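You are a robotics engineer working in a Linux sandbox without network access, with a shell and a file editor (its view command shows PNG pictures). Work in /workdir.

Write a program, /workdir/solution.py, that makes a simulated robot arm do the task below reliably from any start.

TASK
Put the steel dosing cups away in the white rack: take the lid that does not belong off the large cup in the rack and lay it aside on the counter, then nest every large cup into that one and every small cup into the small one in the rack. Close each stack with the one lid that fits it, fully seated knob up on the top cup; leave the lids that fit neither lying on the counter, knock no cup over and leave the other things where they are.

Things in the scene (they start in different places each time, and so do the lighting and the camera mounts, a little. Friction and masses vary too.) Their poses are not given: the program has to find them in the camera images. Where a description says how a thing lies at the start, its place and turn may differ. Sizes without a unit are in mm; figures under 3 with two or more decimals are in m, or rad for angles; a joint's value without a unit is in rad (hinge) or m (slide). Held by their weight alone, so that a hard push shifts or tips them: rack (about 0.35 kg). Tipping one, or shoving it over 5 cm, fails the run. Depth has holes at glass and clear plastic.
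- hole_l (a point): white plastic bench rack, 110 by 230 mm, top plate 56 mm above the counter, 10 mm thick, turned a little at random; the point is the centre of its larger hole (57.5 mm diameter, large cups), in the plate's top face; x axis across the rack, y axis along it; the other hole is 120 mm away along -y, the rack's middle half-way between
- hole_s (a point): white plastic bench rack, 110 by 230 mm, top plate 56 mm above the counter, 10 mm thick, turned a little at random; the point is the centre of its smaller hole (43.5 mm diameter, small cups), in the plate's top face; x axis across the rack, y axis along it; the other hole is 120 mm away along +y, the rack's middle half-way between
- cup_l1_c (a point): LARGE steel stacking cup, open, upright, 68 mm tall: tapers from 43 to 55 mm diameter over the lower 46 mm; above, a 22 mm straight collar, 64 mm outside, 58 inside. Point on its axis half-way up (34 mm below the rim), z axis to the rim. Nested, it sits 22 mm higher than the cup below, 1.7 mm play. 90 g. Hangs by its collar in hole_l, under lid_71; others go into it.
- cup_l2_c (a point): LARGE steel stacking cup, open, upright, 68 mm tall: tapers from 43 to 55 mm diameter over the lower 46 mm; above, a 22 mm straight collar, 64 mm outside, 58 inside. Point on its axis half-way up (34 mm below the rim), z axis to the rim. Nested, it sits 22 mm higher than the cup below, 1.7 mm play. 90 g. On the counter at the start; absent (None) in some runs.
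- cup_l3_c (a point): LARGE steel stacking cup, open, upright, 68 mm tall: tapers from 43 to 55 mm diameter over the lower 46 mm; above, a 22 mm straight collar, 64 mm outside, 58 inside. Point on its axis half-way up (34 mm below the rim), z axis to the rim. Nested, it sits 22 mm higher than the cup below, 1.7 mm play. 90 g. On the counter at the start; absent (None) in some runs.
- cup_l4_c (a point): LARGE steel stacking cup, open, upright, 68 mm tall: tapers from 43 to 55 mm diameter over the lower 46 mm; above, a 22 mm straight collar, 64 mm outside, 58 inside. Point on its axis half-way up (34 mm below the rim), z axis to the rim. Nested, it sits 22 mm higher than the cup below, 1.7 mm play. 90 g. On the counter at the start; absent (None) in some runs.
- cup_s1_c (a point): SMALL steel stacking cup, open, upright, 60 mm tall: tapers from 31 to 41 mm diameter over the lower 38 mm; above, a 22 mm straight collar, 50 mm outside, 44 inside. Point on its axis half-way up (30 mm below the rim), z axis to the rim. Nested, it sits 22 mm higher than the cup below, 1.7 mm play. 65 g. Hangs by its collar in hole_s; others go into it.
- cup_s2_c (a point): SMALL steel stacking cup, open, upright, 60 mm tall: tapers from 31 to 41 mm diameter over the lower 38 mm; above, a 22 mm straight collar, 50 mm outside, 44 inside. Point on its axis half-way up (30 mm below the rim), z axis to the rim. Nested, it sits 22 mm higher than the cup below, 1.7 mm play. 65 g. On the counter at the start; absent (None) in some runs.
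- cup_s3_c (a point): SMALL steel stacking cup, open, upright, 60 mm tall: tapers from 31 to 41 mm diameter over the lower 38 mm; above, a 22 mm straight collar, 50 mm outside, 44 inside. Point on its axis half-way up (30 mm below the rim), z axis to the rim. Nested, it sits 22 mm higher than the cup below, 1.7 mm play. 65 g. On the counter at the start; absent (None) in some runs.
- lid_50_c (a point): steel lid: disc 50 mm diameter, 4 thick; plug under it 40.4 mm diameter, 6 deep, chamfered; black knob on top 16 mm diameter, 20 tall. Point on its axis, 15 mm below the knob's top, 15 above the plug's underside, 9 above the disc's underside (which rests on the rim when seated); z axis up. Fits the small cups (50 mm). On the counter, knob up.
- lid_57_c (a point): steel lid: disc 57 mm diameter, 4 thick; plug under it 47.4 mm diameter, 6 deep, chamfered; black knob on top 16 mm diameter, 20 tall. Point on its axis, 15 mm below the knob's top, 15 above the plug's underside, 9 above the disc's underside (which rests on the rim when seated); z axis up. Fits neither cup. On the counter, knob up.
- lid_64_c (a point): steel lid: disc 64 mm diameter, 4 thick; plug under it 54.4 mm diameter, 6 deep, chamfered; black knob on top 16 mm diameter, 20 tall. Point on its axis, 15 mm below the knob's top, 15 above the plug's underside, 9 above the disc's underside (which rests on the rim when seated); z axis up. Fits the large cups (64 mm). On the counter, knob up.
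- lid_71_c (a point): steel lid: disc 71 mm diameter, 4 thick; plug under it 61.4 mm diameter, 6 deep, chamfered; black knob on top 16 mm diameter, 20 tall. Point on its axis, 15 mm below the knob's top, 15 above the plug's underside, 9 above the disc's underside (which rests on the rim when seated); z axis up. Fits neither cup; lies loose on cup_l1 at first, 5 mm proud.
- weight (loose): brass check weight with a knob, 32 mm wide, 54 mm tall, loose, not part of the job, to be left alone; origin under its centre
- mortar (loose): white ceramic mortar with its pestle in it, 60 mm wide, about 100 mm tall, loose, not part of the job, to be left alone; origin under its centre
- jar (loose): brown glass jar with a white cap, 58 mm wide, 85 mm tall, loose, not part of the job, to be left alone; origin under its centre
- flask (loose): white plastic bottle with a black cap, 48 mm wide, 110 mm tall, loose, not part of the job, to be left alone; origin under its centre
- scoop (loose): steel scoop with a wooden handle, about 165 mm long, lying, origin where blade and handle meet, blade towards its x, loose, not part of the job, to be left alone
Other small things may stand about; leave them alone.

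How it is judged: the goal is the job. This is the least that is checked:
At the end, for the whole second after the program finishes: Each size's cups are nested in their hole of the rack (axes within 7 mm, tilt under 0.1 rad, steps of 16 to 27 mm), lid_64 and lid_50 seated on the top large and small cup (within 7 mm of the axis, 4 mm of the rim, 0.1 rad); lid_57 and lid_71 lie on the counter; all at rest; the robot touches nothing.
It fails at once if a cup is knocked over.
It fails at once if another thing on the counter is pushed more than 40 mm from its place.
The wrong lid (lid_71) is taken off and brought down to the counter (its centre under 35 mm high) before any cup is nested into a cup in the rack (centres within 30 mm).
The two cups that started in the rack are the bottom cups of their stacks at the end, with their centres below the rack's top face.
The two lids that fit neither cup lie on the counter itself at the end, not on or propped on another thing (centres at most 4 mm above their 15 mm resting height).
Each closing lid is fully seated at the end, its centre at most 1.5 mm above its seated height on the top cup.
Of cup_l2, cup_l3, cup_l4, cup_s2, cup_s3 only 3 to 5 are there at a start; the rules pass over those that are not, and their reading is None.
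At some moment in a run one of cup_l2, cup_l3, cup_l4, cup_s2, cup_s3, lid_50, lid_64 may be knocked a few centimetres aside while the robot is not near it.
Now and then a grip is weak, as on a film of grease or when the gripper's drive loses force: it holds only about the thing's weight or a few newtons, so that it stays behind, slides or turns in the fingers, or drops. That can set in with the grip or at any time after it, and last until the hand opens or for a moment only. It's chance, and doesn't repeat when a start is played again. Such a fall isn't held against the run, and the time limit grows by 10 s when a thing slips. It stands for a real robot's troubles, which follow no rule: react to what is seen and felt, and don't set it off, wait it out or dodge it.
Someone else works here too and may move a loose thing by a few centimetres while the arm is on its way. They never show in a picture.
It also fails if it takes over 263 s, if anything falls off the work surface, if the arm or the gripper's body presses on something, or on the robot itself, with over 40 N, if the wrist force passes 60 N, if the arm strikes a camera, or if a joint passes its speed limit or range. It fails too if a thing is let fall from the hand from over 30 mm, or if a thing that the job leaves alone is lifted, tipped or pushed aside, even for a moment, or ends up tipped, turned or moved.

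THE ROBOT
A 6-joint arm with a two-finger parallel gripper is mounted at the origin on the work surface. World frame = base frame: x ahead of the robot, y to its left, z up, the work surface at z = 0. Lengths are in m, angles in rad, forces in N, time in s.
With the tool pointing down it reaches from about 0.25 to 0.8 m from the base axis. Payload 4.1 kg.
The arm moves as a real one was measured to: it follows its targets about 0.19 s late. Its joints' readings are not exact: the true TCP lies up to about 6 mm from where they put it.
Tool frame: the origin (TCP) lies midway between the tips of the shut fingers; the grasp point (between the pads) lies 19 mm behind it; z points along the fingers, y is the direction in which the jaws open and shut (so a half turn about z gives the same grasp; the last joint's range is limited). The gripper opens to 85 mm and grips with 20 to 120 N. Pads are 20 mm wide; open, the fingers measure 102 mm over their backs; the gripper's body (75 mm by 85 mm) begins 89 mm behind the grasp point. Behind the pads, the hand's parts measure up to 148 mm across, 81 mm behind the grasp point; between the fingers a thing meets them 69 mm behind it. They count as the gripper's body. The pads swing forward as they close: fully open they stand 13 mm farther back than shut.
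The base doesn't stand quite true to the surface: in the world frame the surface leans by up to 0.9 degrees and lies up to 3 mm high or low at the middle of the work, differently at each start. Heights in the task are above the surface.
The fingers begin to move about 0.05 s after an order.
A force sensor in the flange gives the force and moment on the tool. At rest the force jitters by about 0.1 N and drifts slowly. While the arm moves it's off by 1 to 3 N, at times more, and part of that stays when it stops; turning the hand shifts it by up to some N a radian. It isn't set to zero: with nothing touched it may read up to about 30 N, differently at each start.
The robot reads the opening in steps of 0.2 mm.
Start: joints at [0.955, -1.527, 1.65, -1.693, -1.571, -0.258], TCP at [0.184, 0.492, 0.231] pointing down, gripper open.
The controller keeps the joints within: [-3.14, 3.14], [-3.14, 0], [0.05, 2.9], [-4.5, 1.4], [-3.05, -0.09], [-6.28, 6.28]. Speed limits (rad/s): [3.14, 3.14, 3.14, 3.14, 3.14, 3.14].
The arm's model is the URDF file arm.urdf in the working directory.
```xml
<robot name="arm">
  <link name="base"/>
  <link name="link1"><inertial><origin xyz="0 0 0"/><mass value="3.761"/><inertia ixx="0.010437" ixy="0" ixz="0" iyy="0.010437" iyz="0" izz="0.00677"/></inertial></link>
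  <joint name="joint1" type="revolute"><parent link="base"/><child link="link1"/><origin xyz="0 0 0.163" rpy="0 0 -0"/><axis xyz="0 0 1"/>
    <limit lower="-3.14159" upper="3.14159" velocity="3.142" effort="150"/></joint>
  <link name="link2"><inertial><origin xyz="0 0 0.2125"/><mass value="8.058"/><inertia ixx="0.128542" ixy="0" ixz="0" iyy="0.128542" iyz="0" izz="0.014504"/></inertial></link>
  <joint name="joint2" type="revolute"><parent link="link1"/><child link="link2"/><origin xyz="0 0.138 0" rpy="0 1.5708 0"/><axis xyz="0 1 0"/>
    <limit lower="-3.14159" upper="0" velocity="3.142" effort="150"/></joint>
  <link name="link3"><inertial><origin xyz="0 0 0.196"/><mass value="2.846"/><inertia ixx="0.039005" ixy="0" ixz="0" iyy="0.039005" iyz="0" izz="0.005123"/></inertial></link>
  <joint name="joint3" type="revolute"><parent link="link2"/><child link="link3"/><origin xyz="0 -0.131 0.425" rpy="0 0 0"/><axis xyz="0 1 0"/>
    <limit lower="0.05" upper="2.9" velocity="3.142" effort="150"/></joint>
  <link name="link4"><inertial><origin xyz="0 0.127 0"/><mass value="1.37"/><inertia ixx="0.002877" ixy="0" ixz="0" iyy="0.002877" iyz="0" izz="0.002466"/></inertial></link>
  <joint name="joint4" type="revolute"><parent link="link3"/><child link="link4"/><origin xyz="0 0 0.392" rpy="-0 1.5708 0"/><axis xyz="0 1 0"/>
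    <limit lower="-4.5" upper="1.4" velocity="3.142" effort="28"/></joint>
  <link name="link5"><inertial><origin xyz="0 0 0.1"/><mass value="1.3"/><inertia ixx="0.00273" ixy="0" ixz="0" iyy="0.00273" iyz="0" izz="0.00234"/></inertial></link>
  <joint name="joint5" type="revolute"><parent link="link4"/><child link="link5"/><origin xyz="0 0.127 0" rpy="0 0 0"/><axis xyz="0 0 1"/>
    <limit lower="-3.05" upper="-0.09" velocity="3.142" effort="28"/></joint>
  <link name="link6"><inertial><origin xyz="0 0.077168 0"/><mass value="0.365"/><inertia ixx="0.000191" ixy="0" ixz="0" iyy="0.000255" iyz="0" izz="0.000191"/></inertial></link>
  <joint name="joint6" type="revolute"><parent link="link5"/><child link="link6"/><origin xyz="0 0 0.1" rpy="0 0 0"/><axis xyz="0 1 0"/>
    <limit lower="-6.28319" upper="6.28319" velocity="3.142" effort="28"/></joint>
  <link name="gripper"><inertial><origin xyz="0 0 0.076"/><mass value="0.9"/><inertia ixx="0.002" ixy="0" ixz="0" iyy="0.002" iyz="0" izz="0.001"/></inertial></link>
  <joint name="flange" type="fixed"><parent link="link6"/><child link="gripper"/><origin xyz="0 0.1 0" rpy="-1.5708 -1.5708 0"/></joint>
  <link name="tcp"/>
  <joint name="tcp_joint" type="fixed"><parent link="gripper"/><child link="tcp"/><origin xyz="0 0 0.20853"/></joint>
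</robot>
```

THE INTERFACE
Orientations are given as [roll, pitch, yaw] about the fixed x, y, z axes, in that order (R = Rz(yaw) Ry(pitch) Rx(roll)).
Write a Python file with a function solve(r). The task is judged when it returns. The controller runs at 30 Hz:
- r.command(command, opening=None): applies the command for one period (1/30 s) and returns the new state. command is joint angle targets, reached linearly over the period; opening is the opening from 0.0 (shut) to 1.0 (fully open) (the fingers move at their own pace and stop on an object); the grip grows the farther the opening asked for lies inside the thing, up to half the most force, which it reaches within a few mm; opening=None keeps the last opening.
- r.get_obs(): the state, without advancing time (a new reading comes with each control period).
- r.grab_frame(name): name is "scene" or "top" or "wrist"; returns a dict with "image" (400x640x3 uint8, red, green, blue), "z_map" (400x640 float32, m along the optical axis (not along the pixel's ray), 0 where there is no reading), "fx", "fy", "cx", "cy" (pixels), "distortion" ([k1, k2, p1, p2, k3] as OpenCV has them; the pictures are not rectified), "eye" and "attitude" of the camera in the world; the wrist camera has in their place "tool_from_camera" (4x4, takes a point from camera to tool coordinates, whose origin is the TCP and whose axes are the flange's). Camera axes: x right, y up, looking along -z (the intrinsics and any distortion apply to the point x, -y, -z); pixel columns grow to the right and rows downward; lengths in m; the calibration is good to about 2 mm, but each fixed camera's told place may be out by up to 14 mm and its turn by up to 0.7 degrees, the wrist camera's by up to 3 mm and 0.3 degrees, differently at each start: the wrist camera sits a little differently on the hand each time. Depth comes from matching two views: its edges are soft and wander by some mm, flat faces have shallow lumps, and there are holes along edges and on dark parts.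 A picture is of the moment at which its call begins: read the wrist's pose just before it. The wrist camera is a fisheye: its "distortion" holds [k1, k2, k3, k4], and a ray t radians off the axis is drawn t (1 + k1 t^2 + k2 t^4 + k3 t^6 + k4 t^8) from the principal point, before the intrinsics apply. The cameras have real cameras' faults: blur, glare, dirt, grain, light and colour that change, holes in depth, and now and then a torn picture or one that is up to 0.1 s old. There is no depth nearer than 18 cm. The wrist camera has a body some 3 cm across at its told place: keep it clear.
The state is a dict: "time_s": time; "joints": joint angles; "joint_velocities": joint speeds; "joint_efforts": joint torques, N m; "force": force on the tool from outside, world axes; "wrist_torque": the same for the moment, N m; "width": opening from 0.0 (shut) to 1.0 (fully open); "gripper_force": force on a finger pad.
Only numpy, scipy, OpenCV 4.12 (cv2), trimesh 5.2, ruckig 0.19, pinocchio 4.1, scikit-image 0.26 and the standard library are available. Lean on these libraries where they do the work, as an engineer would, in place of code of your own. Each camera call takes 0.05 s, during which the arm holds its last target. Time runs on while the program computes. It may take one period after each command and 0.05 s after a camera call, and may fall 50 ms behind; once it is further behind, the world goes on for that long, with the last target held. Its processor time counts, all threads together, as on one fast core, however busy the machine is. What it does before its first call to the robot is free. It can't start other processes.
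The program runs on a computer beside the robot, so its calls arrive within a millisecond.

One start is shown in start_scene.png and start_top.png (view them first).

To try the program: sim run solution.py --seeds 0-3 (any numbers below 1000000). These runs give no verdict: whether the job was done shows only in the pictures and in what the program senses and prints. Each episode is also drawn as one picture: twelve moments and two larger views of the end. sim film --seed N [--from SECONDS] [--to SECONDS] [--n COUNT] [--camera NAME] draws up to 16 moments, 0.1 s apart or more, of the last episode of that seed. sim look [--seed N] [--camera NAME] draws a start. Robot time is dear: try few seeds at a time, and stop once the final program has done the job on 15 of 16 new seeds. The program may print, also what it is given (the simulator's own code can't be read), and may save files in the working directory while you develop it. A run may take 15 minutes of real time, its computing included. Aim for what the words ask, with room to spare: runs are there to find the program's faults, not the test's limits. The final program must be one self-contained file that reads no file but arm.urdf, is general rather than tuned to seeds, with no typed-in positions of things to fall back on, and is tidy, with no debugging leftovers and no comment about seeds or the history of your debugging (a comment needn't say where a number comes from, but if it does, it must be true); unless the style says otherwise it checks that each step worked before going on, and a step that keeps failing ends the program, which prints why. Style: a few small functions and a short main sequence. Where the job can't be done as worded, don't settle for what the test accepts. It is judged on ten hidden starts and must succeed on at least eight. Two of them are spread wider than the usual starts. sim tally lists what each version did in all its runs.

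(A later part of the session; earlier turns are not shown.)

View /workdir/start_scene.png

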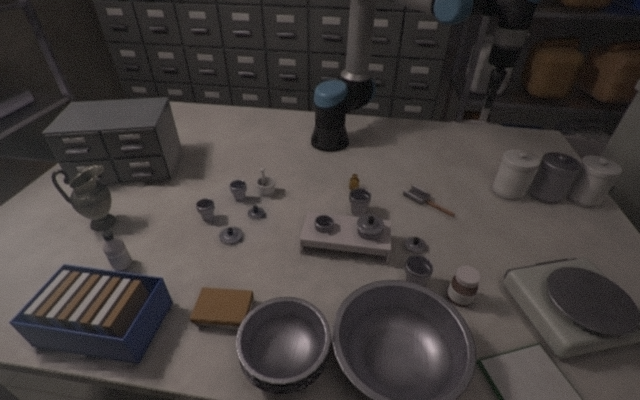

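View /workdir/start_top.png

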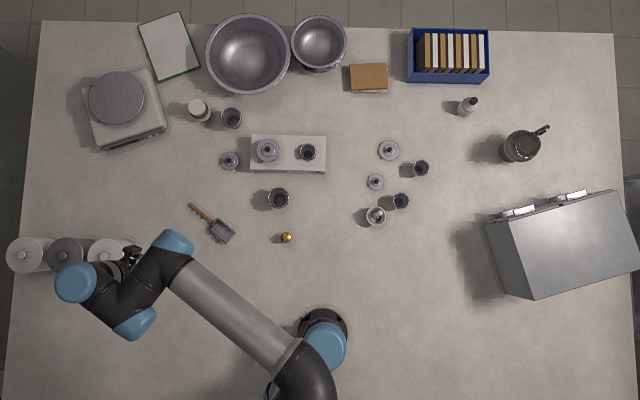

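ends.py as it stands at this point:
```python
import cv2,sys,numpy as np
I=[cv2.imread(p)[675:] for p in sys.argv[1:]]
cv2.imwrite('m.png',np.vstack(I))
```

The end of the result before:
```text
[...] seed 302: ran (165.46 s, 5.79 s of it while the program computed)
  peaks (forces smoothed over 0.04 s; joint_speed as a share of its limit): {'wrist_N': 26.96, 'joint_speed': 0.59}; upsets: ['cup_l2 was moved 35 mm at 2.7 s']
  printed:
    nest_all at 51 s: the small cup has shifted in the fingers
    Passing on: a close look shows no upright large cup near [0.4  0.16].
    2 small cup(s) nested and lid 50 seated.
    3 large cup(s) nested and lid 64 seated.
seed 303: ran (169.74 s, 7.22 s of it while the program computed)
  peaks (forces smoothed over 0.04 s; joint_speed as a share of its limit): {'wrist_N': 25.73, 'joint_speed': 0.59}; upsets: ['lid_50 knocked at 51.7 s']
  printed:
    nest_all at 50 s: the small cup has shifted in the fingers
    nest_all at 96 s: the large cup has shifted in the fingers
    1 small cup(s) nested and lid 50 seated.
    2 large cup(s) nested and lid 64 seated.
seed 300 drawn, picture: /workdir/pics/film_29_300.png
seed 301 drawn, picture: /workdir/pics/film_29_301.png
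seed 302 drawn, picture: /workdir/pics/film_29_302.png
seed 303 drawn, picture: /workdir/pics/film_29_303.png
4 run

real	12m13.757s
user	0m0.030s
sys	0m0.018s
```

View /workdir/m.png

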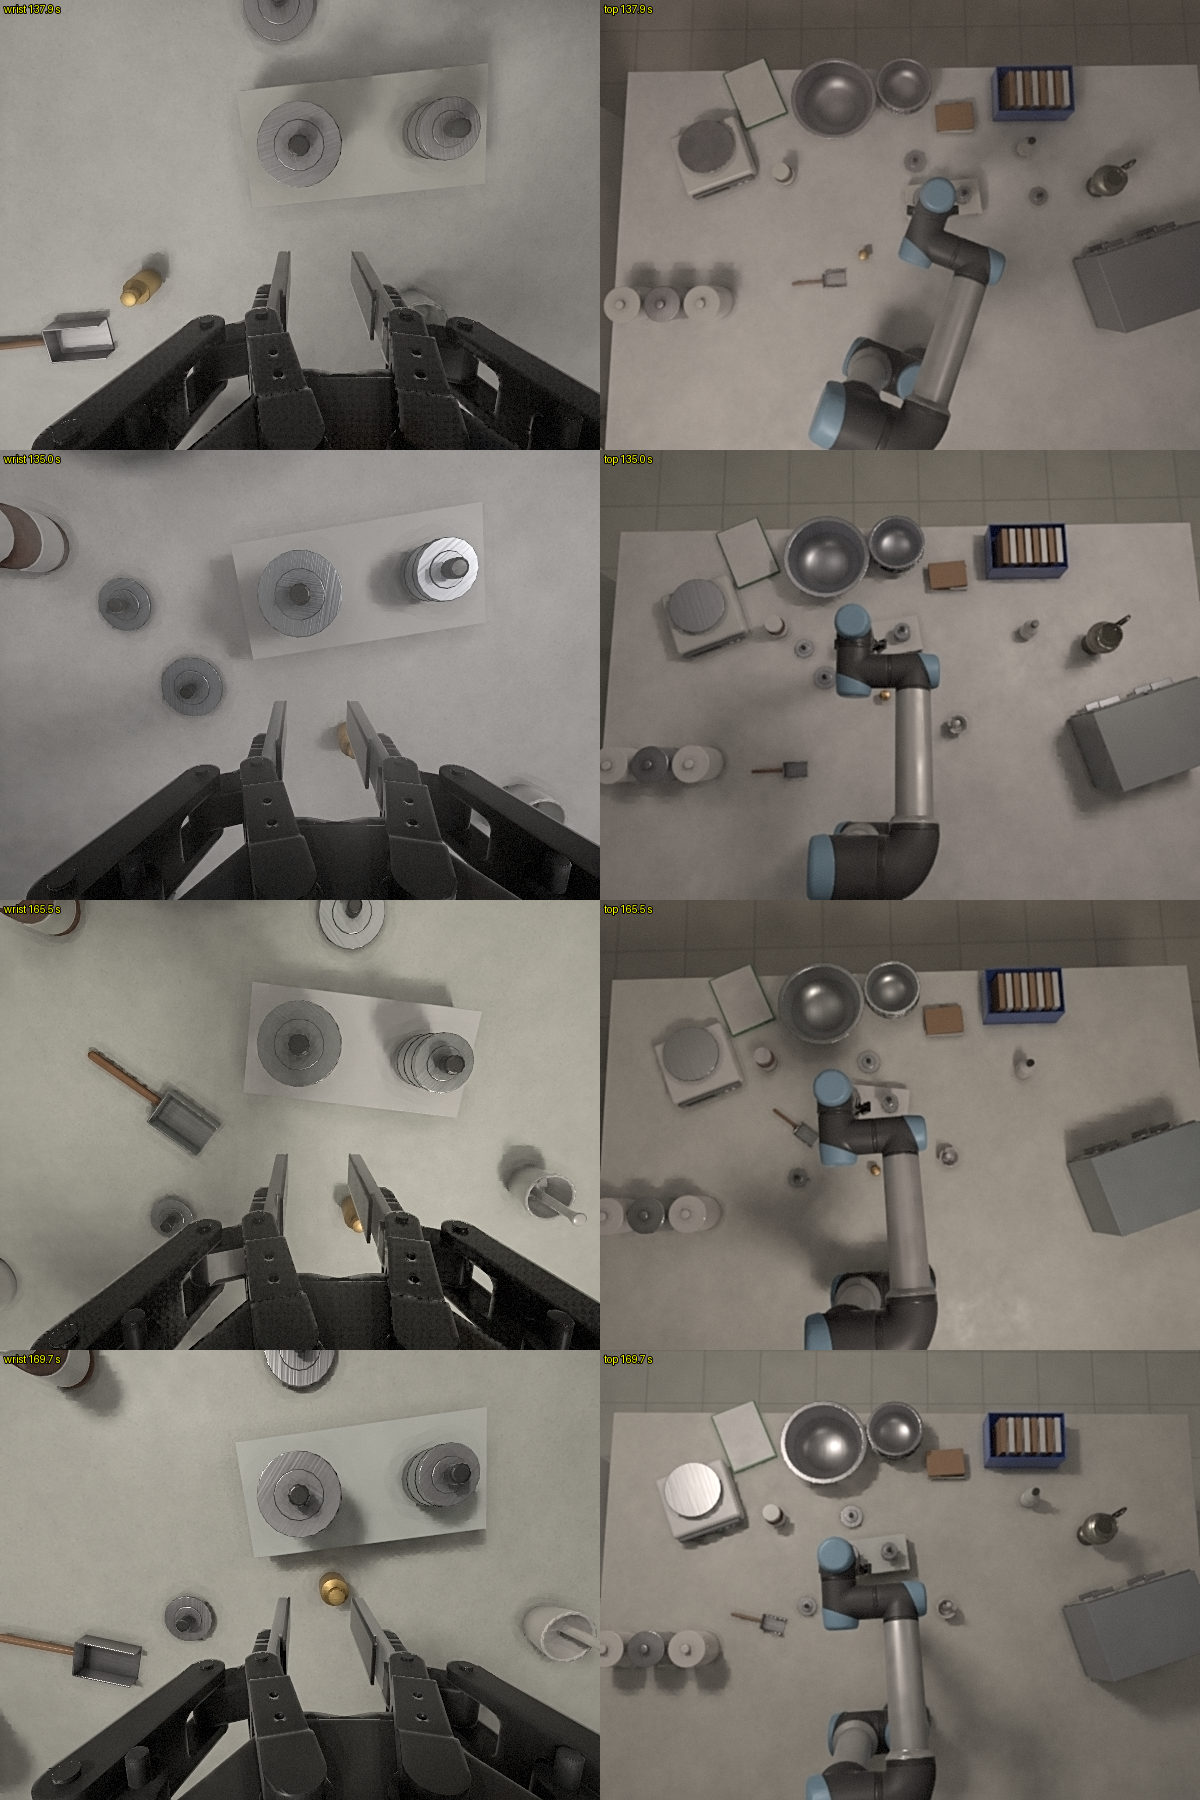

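```bash
cd /workdir; sim run solution.py --seeds 304-307; python3 ends.py $(ls -t pics/film_*.png | head -4 | sort)
```

View /workdir/m.png

```text
seed 304: ran (140.81 s, 6.33 s of it while the program computed)
  peaks (forces smoothed over 0.04 s; joint_speed as a share of its limit): {'wrist_N': 20.55, 'joint_speed': 0.59}
  printed:
    1 small cup(s) nested and lid 50 seated.
    The grip on the lid 64 is weak.
    2 large cup(s) nested and lid 64 seated.
seed 305: ran (164.87 s, 5.75 s of it while the program computed)
  peaks (forces smoothed over 0.04 s; joint_speed as a share of its limit): {'wrist_N': 16.8, 'joint_speed': 0.59}; upsets: ['cup_l2 was moved 32 mm at 7.3 s', 'cup_l3 knocked at 17.0 s']
  printed:
    The grip on the small cup is weak.
    The grip on the small cup is weak.
    Passing on: a close look shows no upright large cup near [ 0.57 -0.3 ].
    2 small cup(s) nested and lid 50 seated.
    3 large cup(s) nested and lid 64 seated.
seed 306: ran (137.49 s, 6.58 s of it while the program computed)
  peaks (forces smoothed over 0.04 s; joint_speed as a share of its limit): {'wrist_N': 22.48, 'joint_speed': 0.59}; upsets: ['cup_l2 was moved 31 mm at 5.5 s']
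  printed:
    Passing on: a close look shows no upright large cup near [ 0.41 -0.34].
    1 small cup(s) nested and lid 50 seated.
    2 large cup(s) nested and lid 64 seated.
seed 307: ran (177.22 s, 7.07 s of it while the program computed)
  peaks (forces smoothed over 0.04 s; joint_speed as a share of its limit): {'wrist_N': 19.46, 'joint_speed': 0.59}
  printed:
    The grip on the lid 71 is weak.
    The grip on the small cup is weak.
    The grip on the large cup is weak.
    Passing on: a close look shows no upright small cup near [0.5  0.15].
    2 small cup(s) nested and lid 50 seated.
    2 large cup(s) nested and lid 64 seated.
seed 304 drawn, picture: /workdir/pics/film_33_304.png
seed 305 drawn, picture: /workdir/pics/film_33_305.png
seed 306 drawn, picture: /workdir/pics/film_33_306.png
seed 307 drawn, picture: /workdir/pics/film_33_307.png
4 run
```

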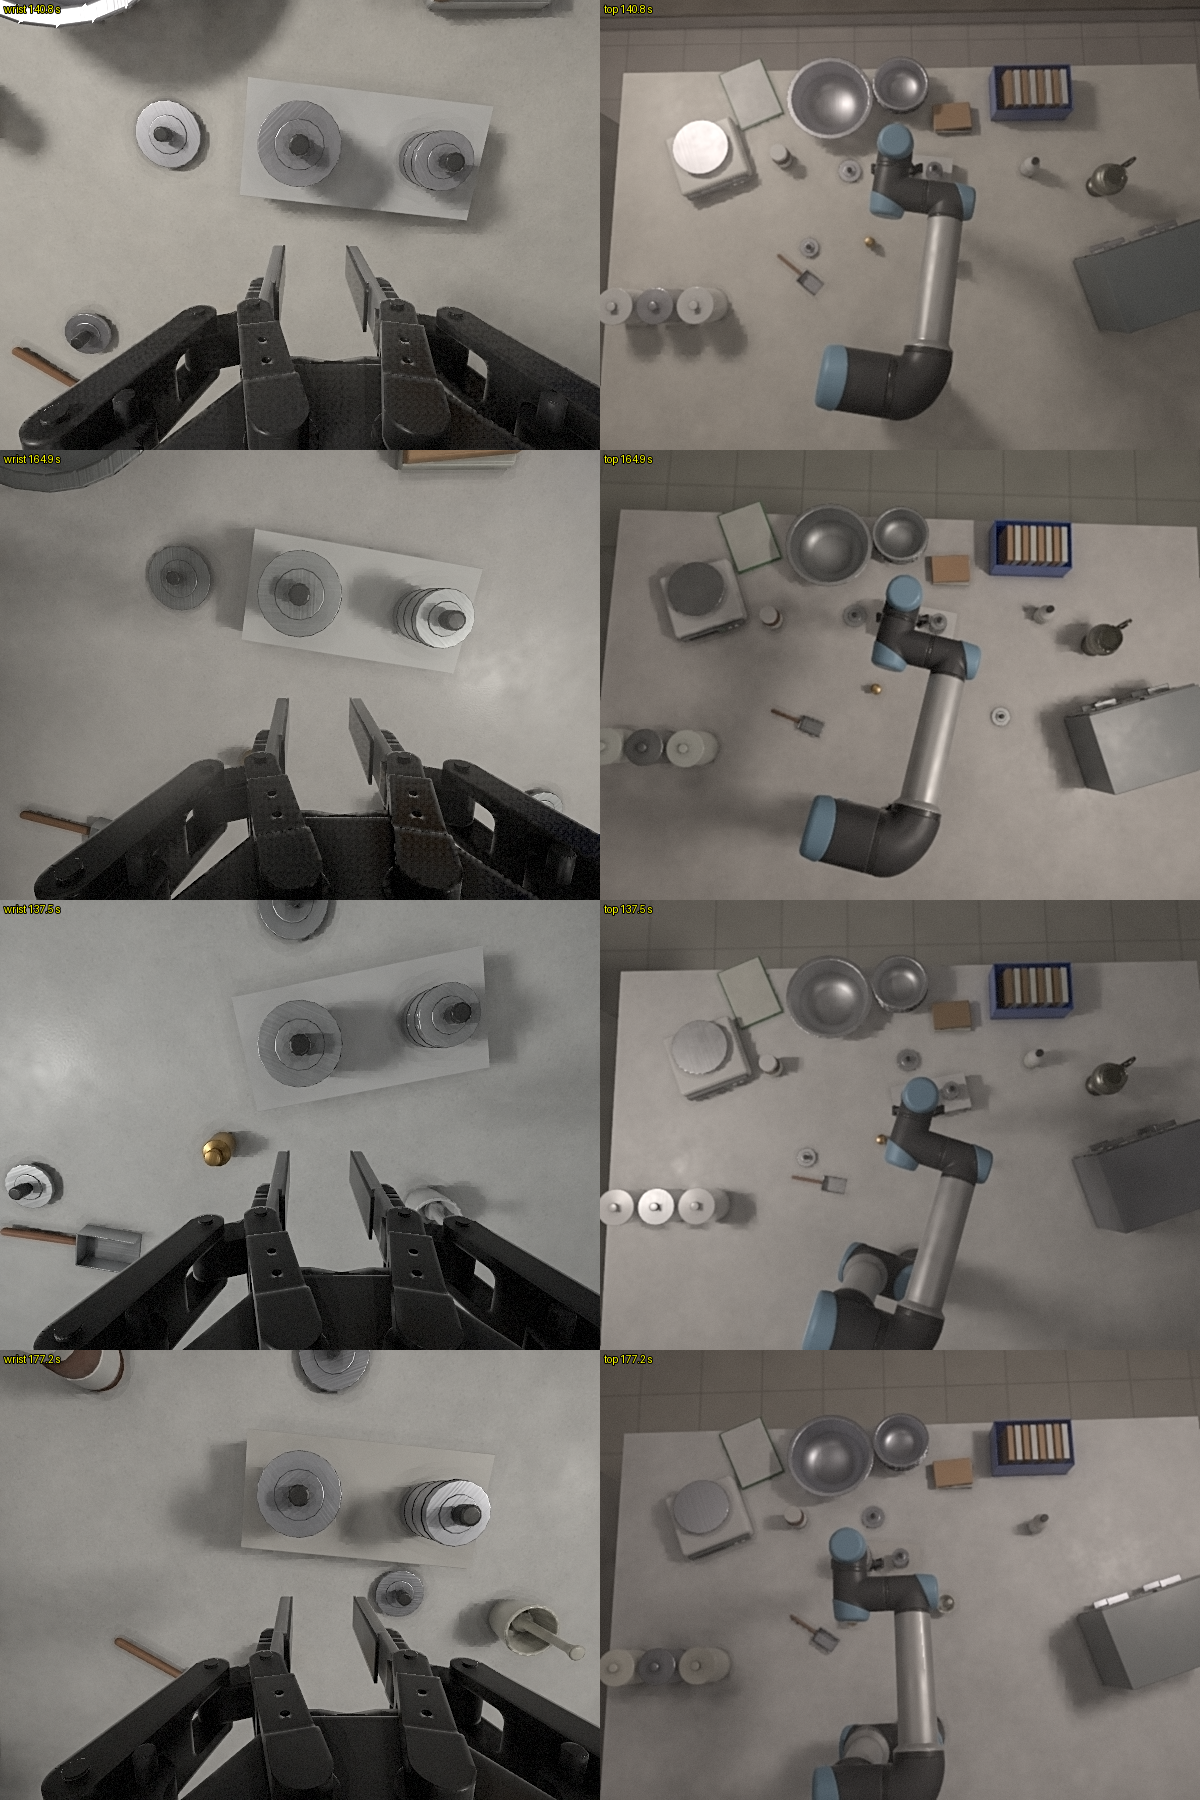

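```bash
cd /workdir; sim run solution.py --seeds 308-311; python3 ends.py $(ls -t pics/film_*.png | head -4 | sort)
```

View /workdir/m.png

```text
seed 308: ran (149.17 s, 5.27 s of it while the program computed)
  peaks (forces smoothed over 0.04 s; joint_speed as a share of its limit): {'wrist_N': 24.8, 'joint_speed': 0.59}; upsets: ['cup_l2 was moved 21 mm at 2.9 s', 'cup_l4 knocked at 45.9 s']
  printed:
    Passing on: a close look shows no upright large cup near [0.46 0.24].
    2 small cup(s) nested and lid 50 seated.
    3 large cup(s) nested and lid 64 seated.
seed 309: ran (151.02 s, 6.72 s of it while the program computed)
  peaks (forces smoothed over 0.04 s; joint_speed as a share of its limit): {'wrist_N': 21.24, 'joint_speed': 0.59}; upsets: ['cup_l3 knocked at 36.1 s']
  printed:
    1 small cup(s) nested and lid 50 seated.
    3 large cup(s) nested and lid 64 seated.
seed 310: ran (150.89 s, 6.83 s of it while the program computed)
  peaks (forces smoothed over 0.04 s; joint_speed as a share of its limit): {'wrist_N': 24.7, 'joint_speed': 0.67}
  printed:
    nest_all at 62 s: the large cup is not in the fingers
    1 small cup(s) nested and lid 50 seated.
    close at 135 s: the lid 64 is not in the fingers
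    2 large cup(s) nested and lid 64 seated.
seed 311: ran (147.12 s, 5.12 s of it while the program computed)
  peaks (forces smoothed over 0.04 s; joint_speed as a share of its limit): {'wrist_N': 21.07, 'joint_speed': 0.59}; upsets: ['cup_l4 knocked at 32.8 s']
  printed:
    2 small cup(s) nested and lid 50 seated.
    3 large cup(s) nested and lid 64 seated.
seed 308 drawn, picture: /workdir/pics/film_37_308.png
seed 309 drawn, picture: /workdir/pics/film_37_309.png
seed 310 drawn, picture: /workdir/pics/film_37_310.png
seed 311 drawn, picture: /workdir/pics/film_37_311.png
4 run
```

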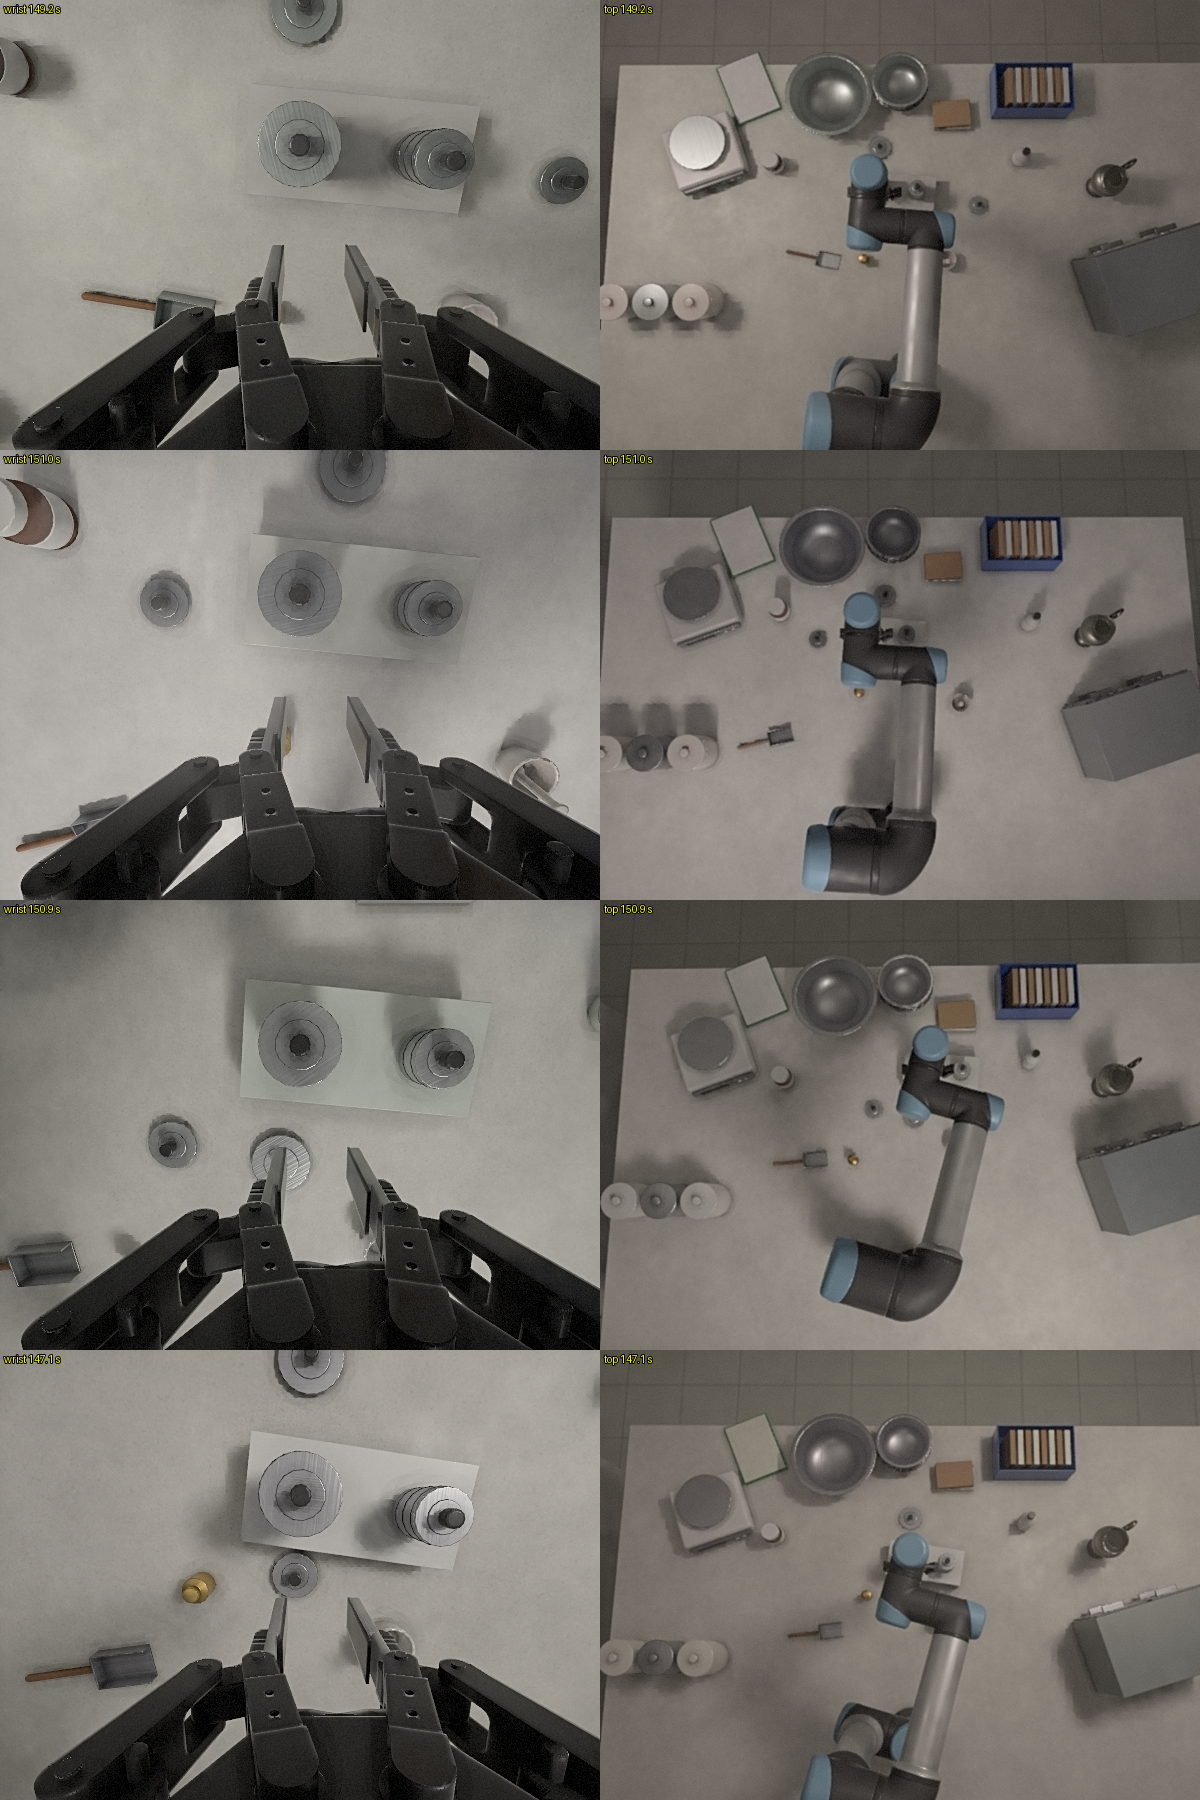

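```bash
cd /workdir; a=$(sim film --seed 310 --from 60.6 --to 62.8 --n 12 --camera wrist | awk '{print $2}'); b=$(sim film --seed 310 --from 133.6 --to 135.8 --n 12 --camera wrist| awk '{print $2}'); python3 -c "
import cv2,numpy as np;cv2.imwrite('m2.png',np.vstack([cv2.imread('$a'),cv2.imread('$b')]))"; sim run solution.py --seeds 312-315; python3 ends.py $(ls -t pics/film_*.png | head -4 | sort); sim tally | tail -30; grep -n -i "seed\|DBG\|open(" solution.py; wc -l solution.py
```

View /workdir/m.png

View /workdir/m2.png

```text
seed 312: ran (204.8 s, 9.27 s of it while the program computed)
  peaks (forces smoothed over 0.04 s; joint_speed as a share of its limit): {'wrist_N': 25.34, 'joint_speed': 0.72}; upsets: ['cup_l4 knocked at 19.4 s', 'cup_l2 was moved 31 mm at 87.7 s']
  printed:
    nest_all at 49 s: the small cup has shifted in the fingers
    nest_all at 90 s: the fingers met something on the way down to the large cup
    Drawing the large cup into the open.
    2 small cup(s) nested and lid 50 seated.
    2 large cup(s) nested and lid 64 seated.
seed 313: ran (163.31 s, 6.97 s of it while the program computed)
  peaks (forces smoothed over 0.04 s; joint_speed as a share of its limit): {'wrist_N': 24.6, 'joint_speed': 0.59}; upsets: ['cup_l3 was moved 16 mm at 10.2 s', 'lid_64 knocked at 49.4 s']
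  printed:
    2 small cup(s) nested and lid 50 seated.
    close at 141 s: the lid 64 has shifted in the fingers
    2 large cup(s) nested and lid 64 seated.
seed 314: ran (157.92 s, 5.1 s of it while the program computed)
  peaks (forces smoothed over 0.04 s; joint_speed as a share of its limit): {'wrist_N': 27.12, 'joint_speed': 0.59}; upsets: ['cup_s2 knocked at 34.0 s', 'cup_l2 was moved 18 mm at 79.1 s']
  printed:
    The grip on the small cup is weak.
    2 small cup(s) nested and lid 50 seated.
    3 large cup(s) nested and lid 64 seated.
seed 315: ran (134.3 s, 5.22 s of it while the program computed)
  peaks (forces smoothed over 0.04 s; joint_speed as a share of its limit): {'wrist_N': 22.25, 'joint_speed': 0.59}; upsets: ['cup_s2 knocked at 56.6 s']
  printed:
    1 small cup(s) nested and lid 50 seated.
    2 large cup(s) nested and lid 64 seated.
seed 312 drawn, picture: /workdir/pics/film_41_312.png
seed 313 drawn, picture: /workdir/pics/film_41_313.png
seed 314 drawn, picture: /workdir/pics/film_41_314.png
seed 315 drawn, picture: /workdir/pics/film_41_315.png
4 run
version 1, survey.py: 2 runs, on seeds 1-2; peak wrist force 1 N, highest fall 0 mm, largest shift of a thing to be left alone 0 mm
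version 2, dev.py: 2 runs, on seeds 3-4; peak wrist force 1 N, highest fall 0 mm, largest shift of a thing to be left alone 0 mm
version 3, dev.py: 2 runs, on seeds 3-4; peak wrist force 3 N, highest fall 0 mm, largest shift of a thing to be left alone 0 mm
version 4, dev.py: 2 runs, on seeds 3-4; peak wrist force 23 N, highest fall 0 mm, largest shift of a thing to be left alone 0 mm
version 5, dev.py: 4 runs, on seeds 10-13; peak wrist force 26 N, highest fall 0 mm, largest shift of a thing to be left alone 0 mm
version 6, dev.py: 4 runs, on seeds 10,20-22; peak wrist force 25 N, highest fall 0 mm, largest shift of a thing to be left alone 0 mm
version 7, dev.py: 1 runs, on seeds 4; peak wrist force 18 N, highest fall 4 mm, largest shift of a thing to be left alone 0 mm
version 8, solution.py: 4 runs, on seeds 100-103; peak wrist force 25 N, highest fall 0 mm, largest shift of a thing to be left alone 0 mm
version 9, solution.py: 4 runs, on seeds 103,200-202; peak wrist force 26 N, highest fall 0 mm, largest shift of a thing to be left alone 0 mm
version 10, solution.py as it stands: 16 runs, on seeds 300-315; peak wrist force 27 N, highest fall 17 mm, largest shift of a thing to be left alone 0 mm
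604 solution.py
```

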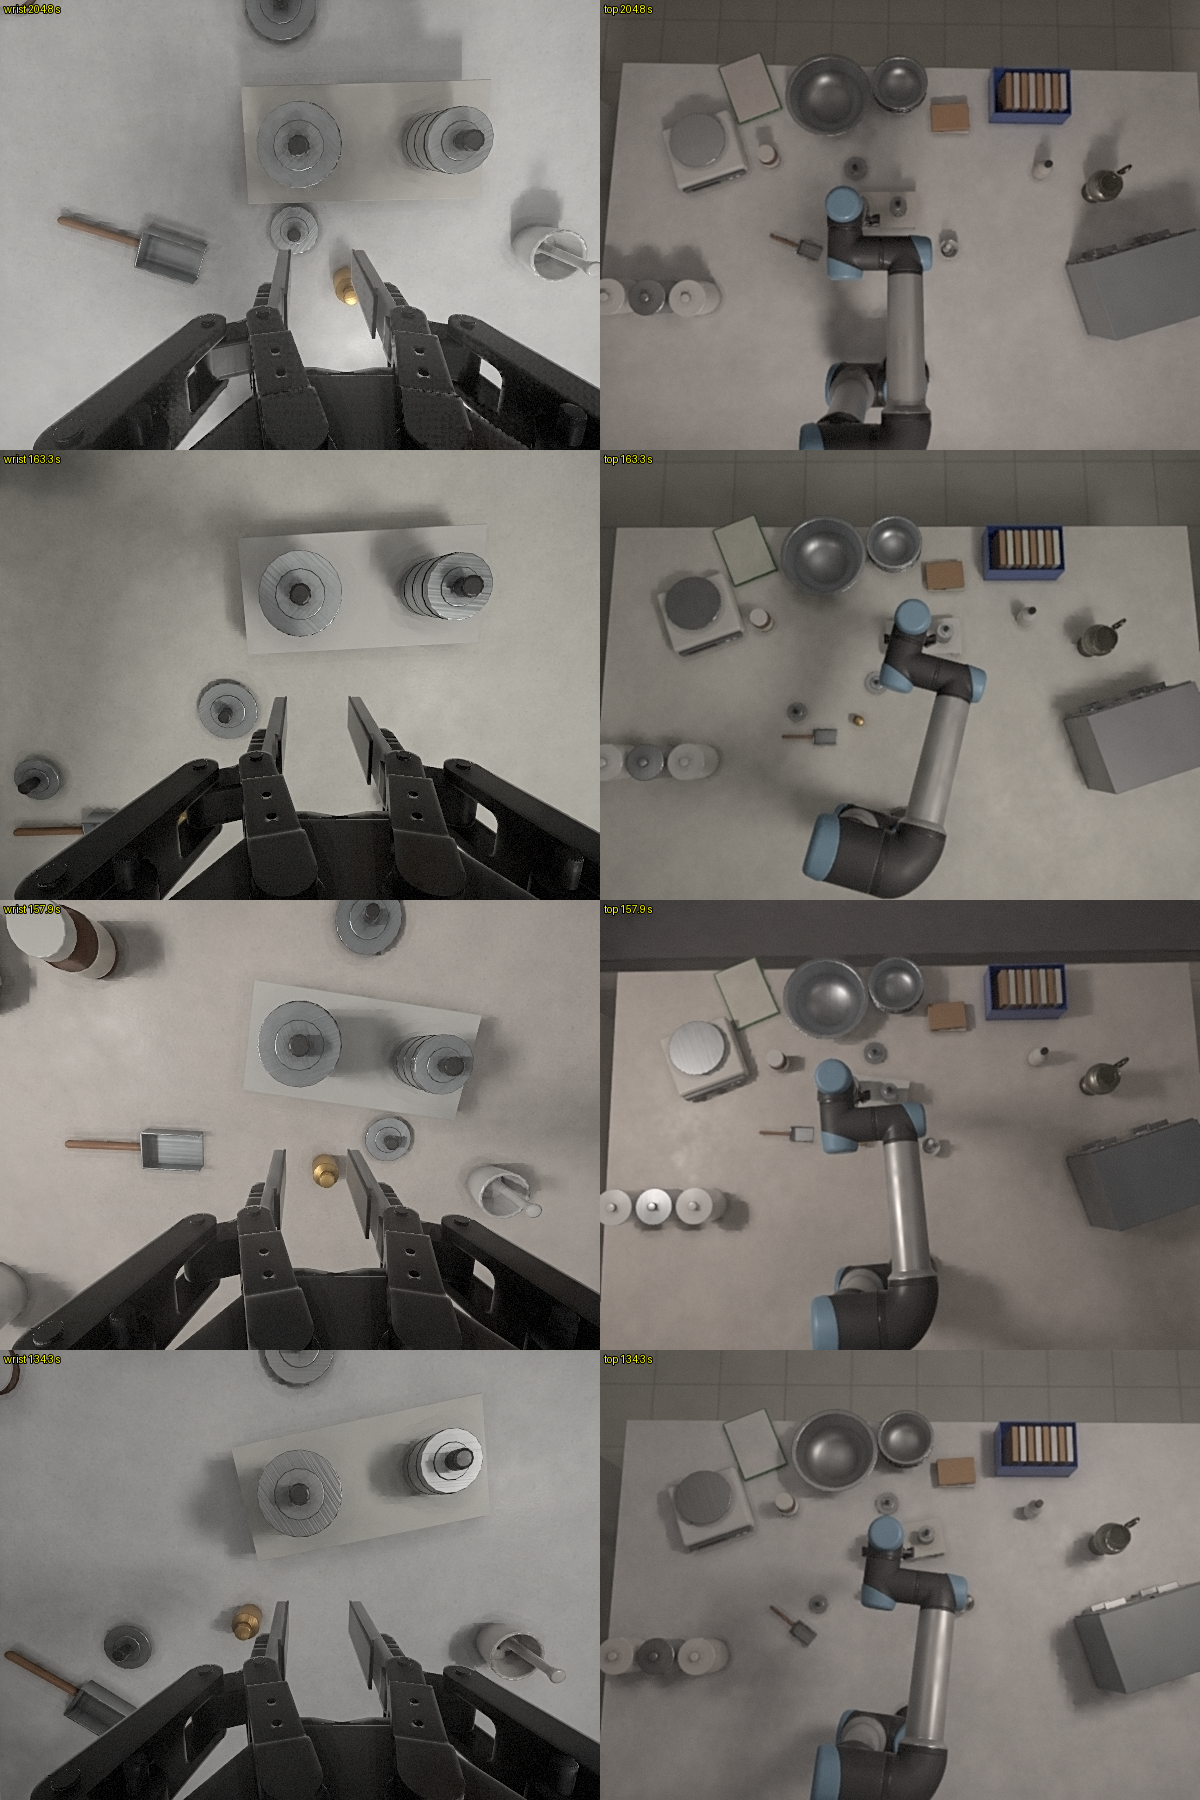

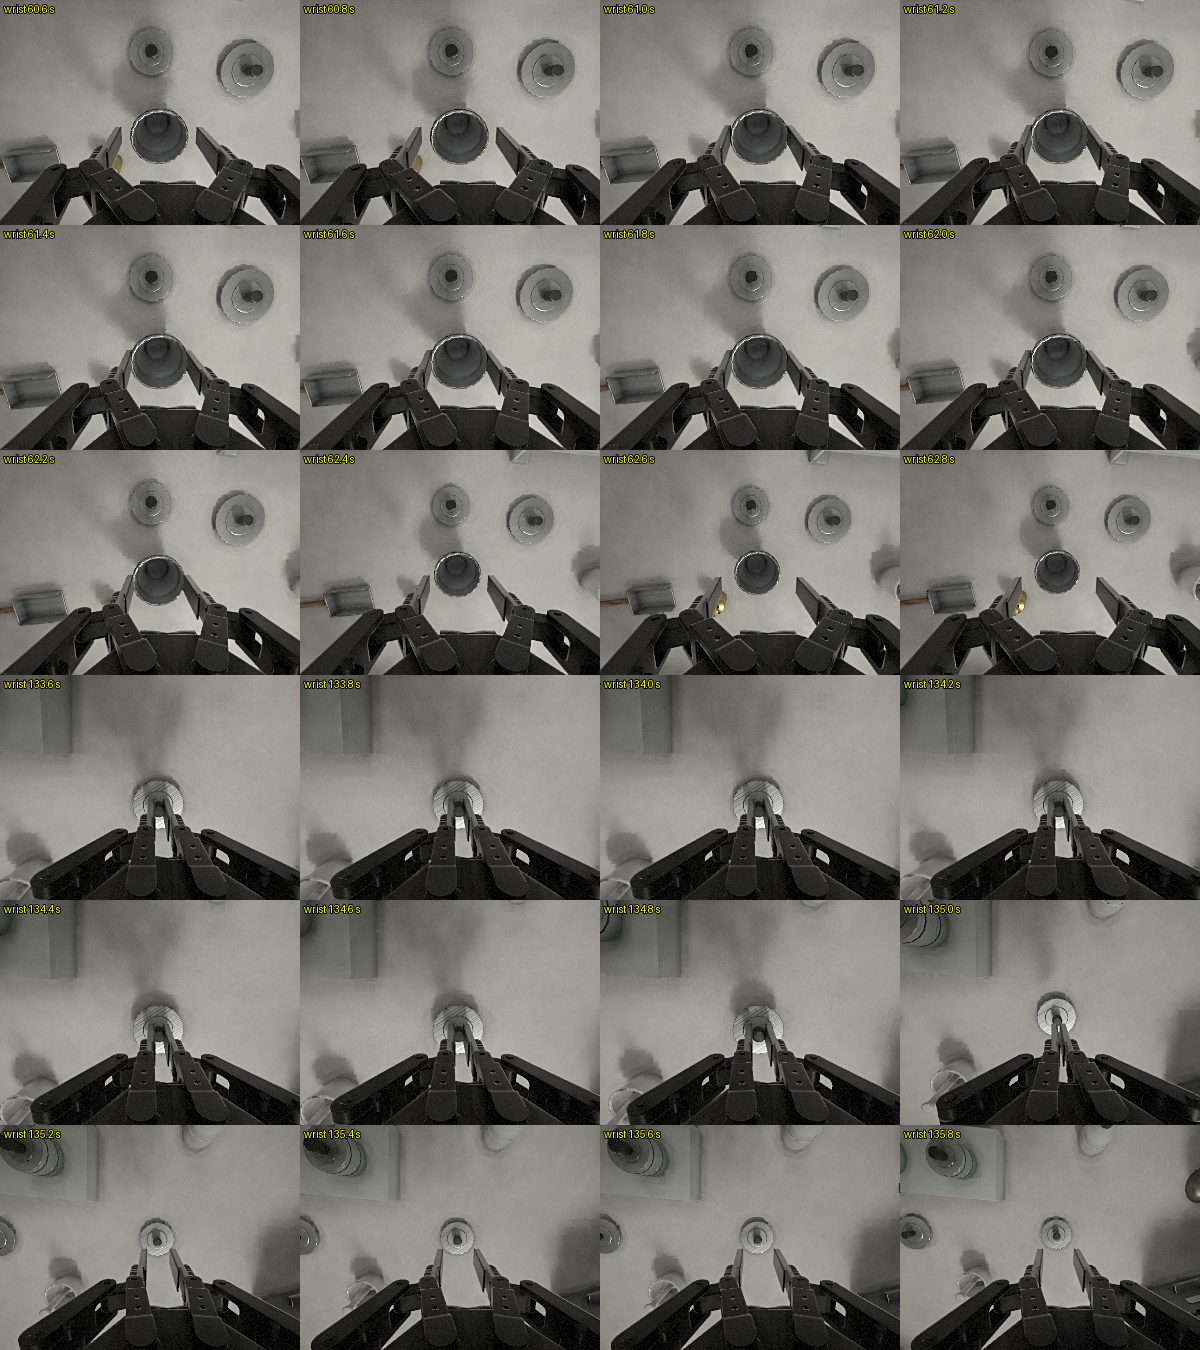

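```bash
cd /workdir; cp $(sim film --seed 312 --from 87 --to 98 --n 12 --camera wrist | awk '{print $2}') m.png; rm -rf d dev.py hook.py inj.py x1.py t?.py ed.py rec.py fs.py lg.py v.py survey.py ends.py m2.png __pycache__; ls
```

View /workdir/m.png

```text
arm.urdf
m.png
pics
solution.py
start_scene.png
start_top.png
```

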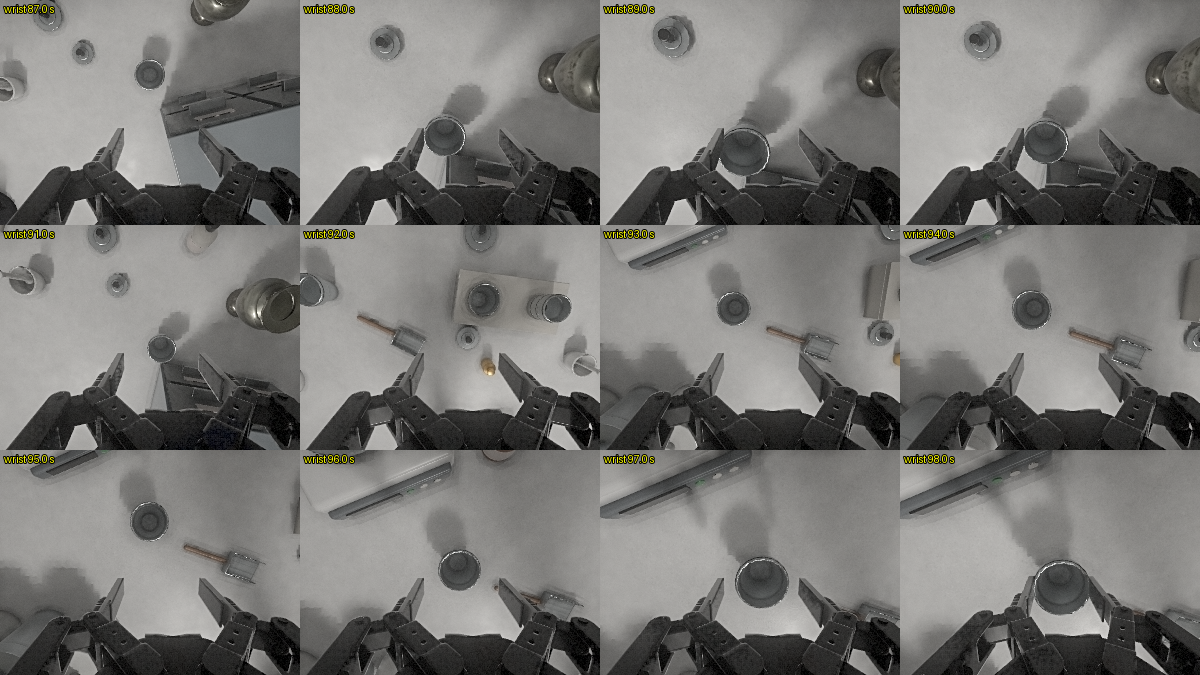

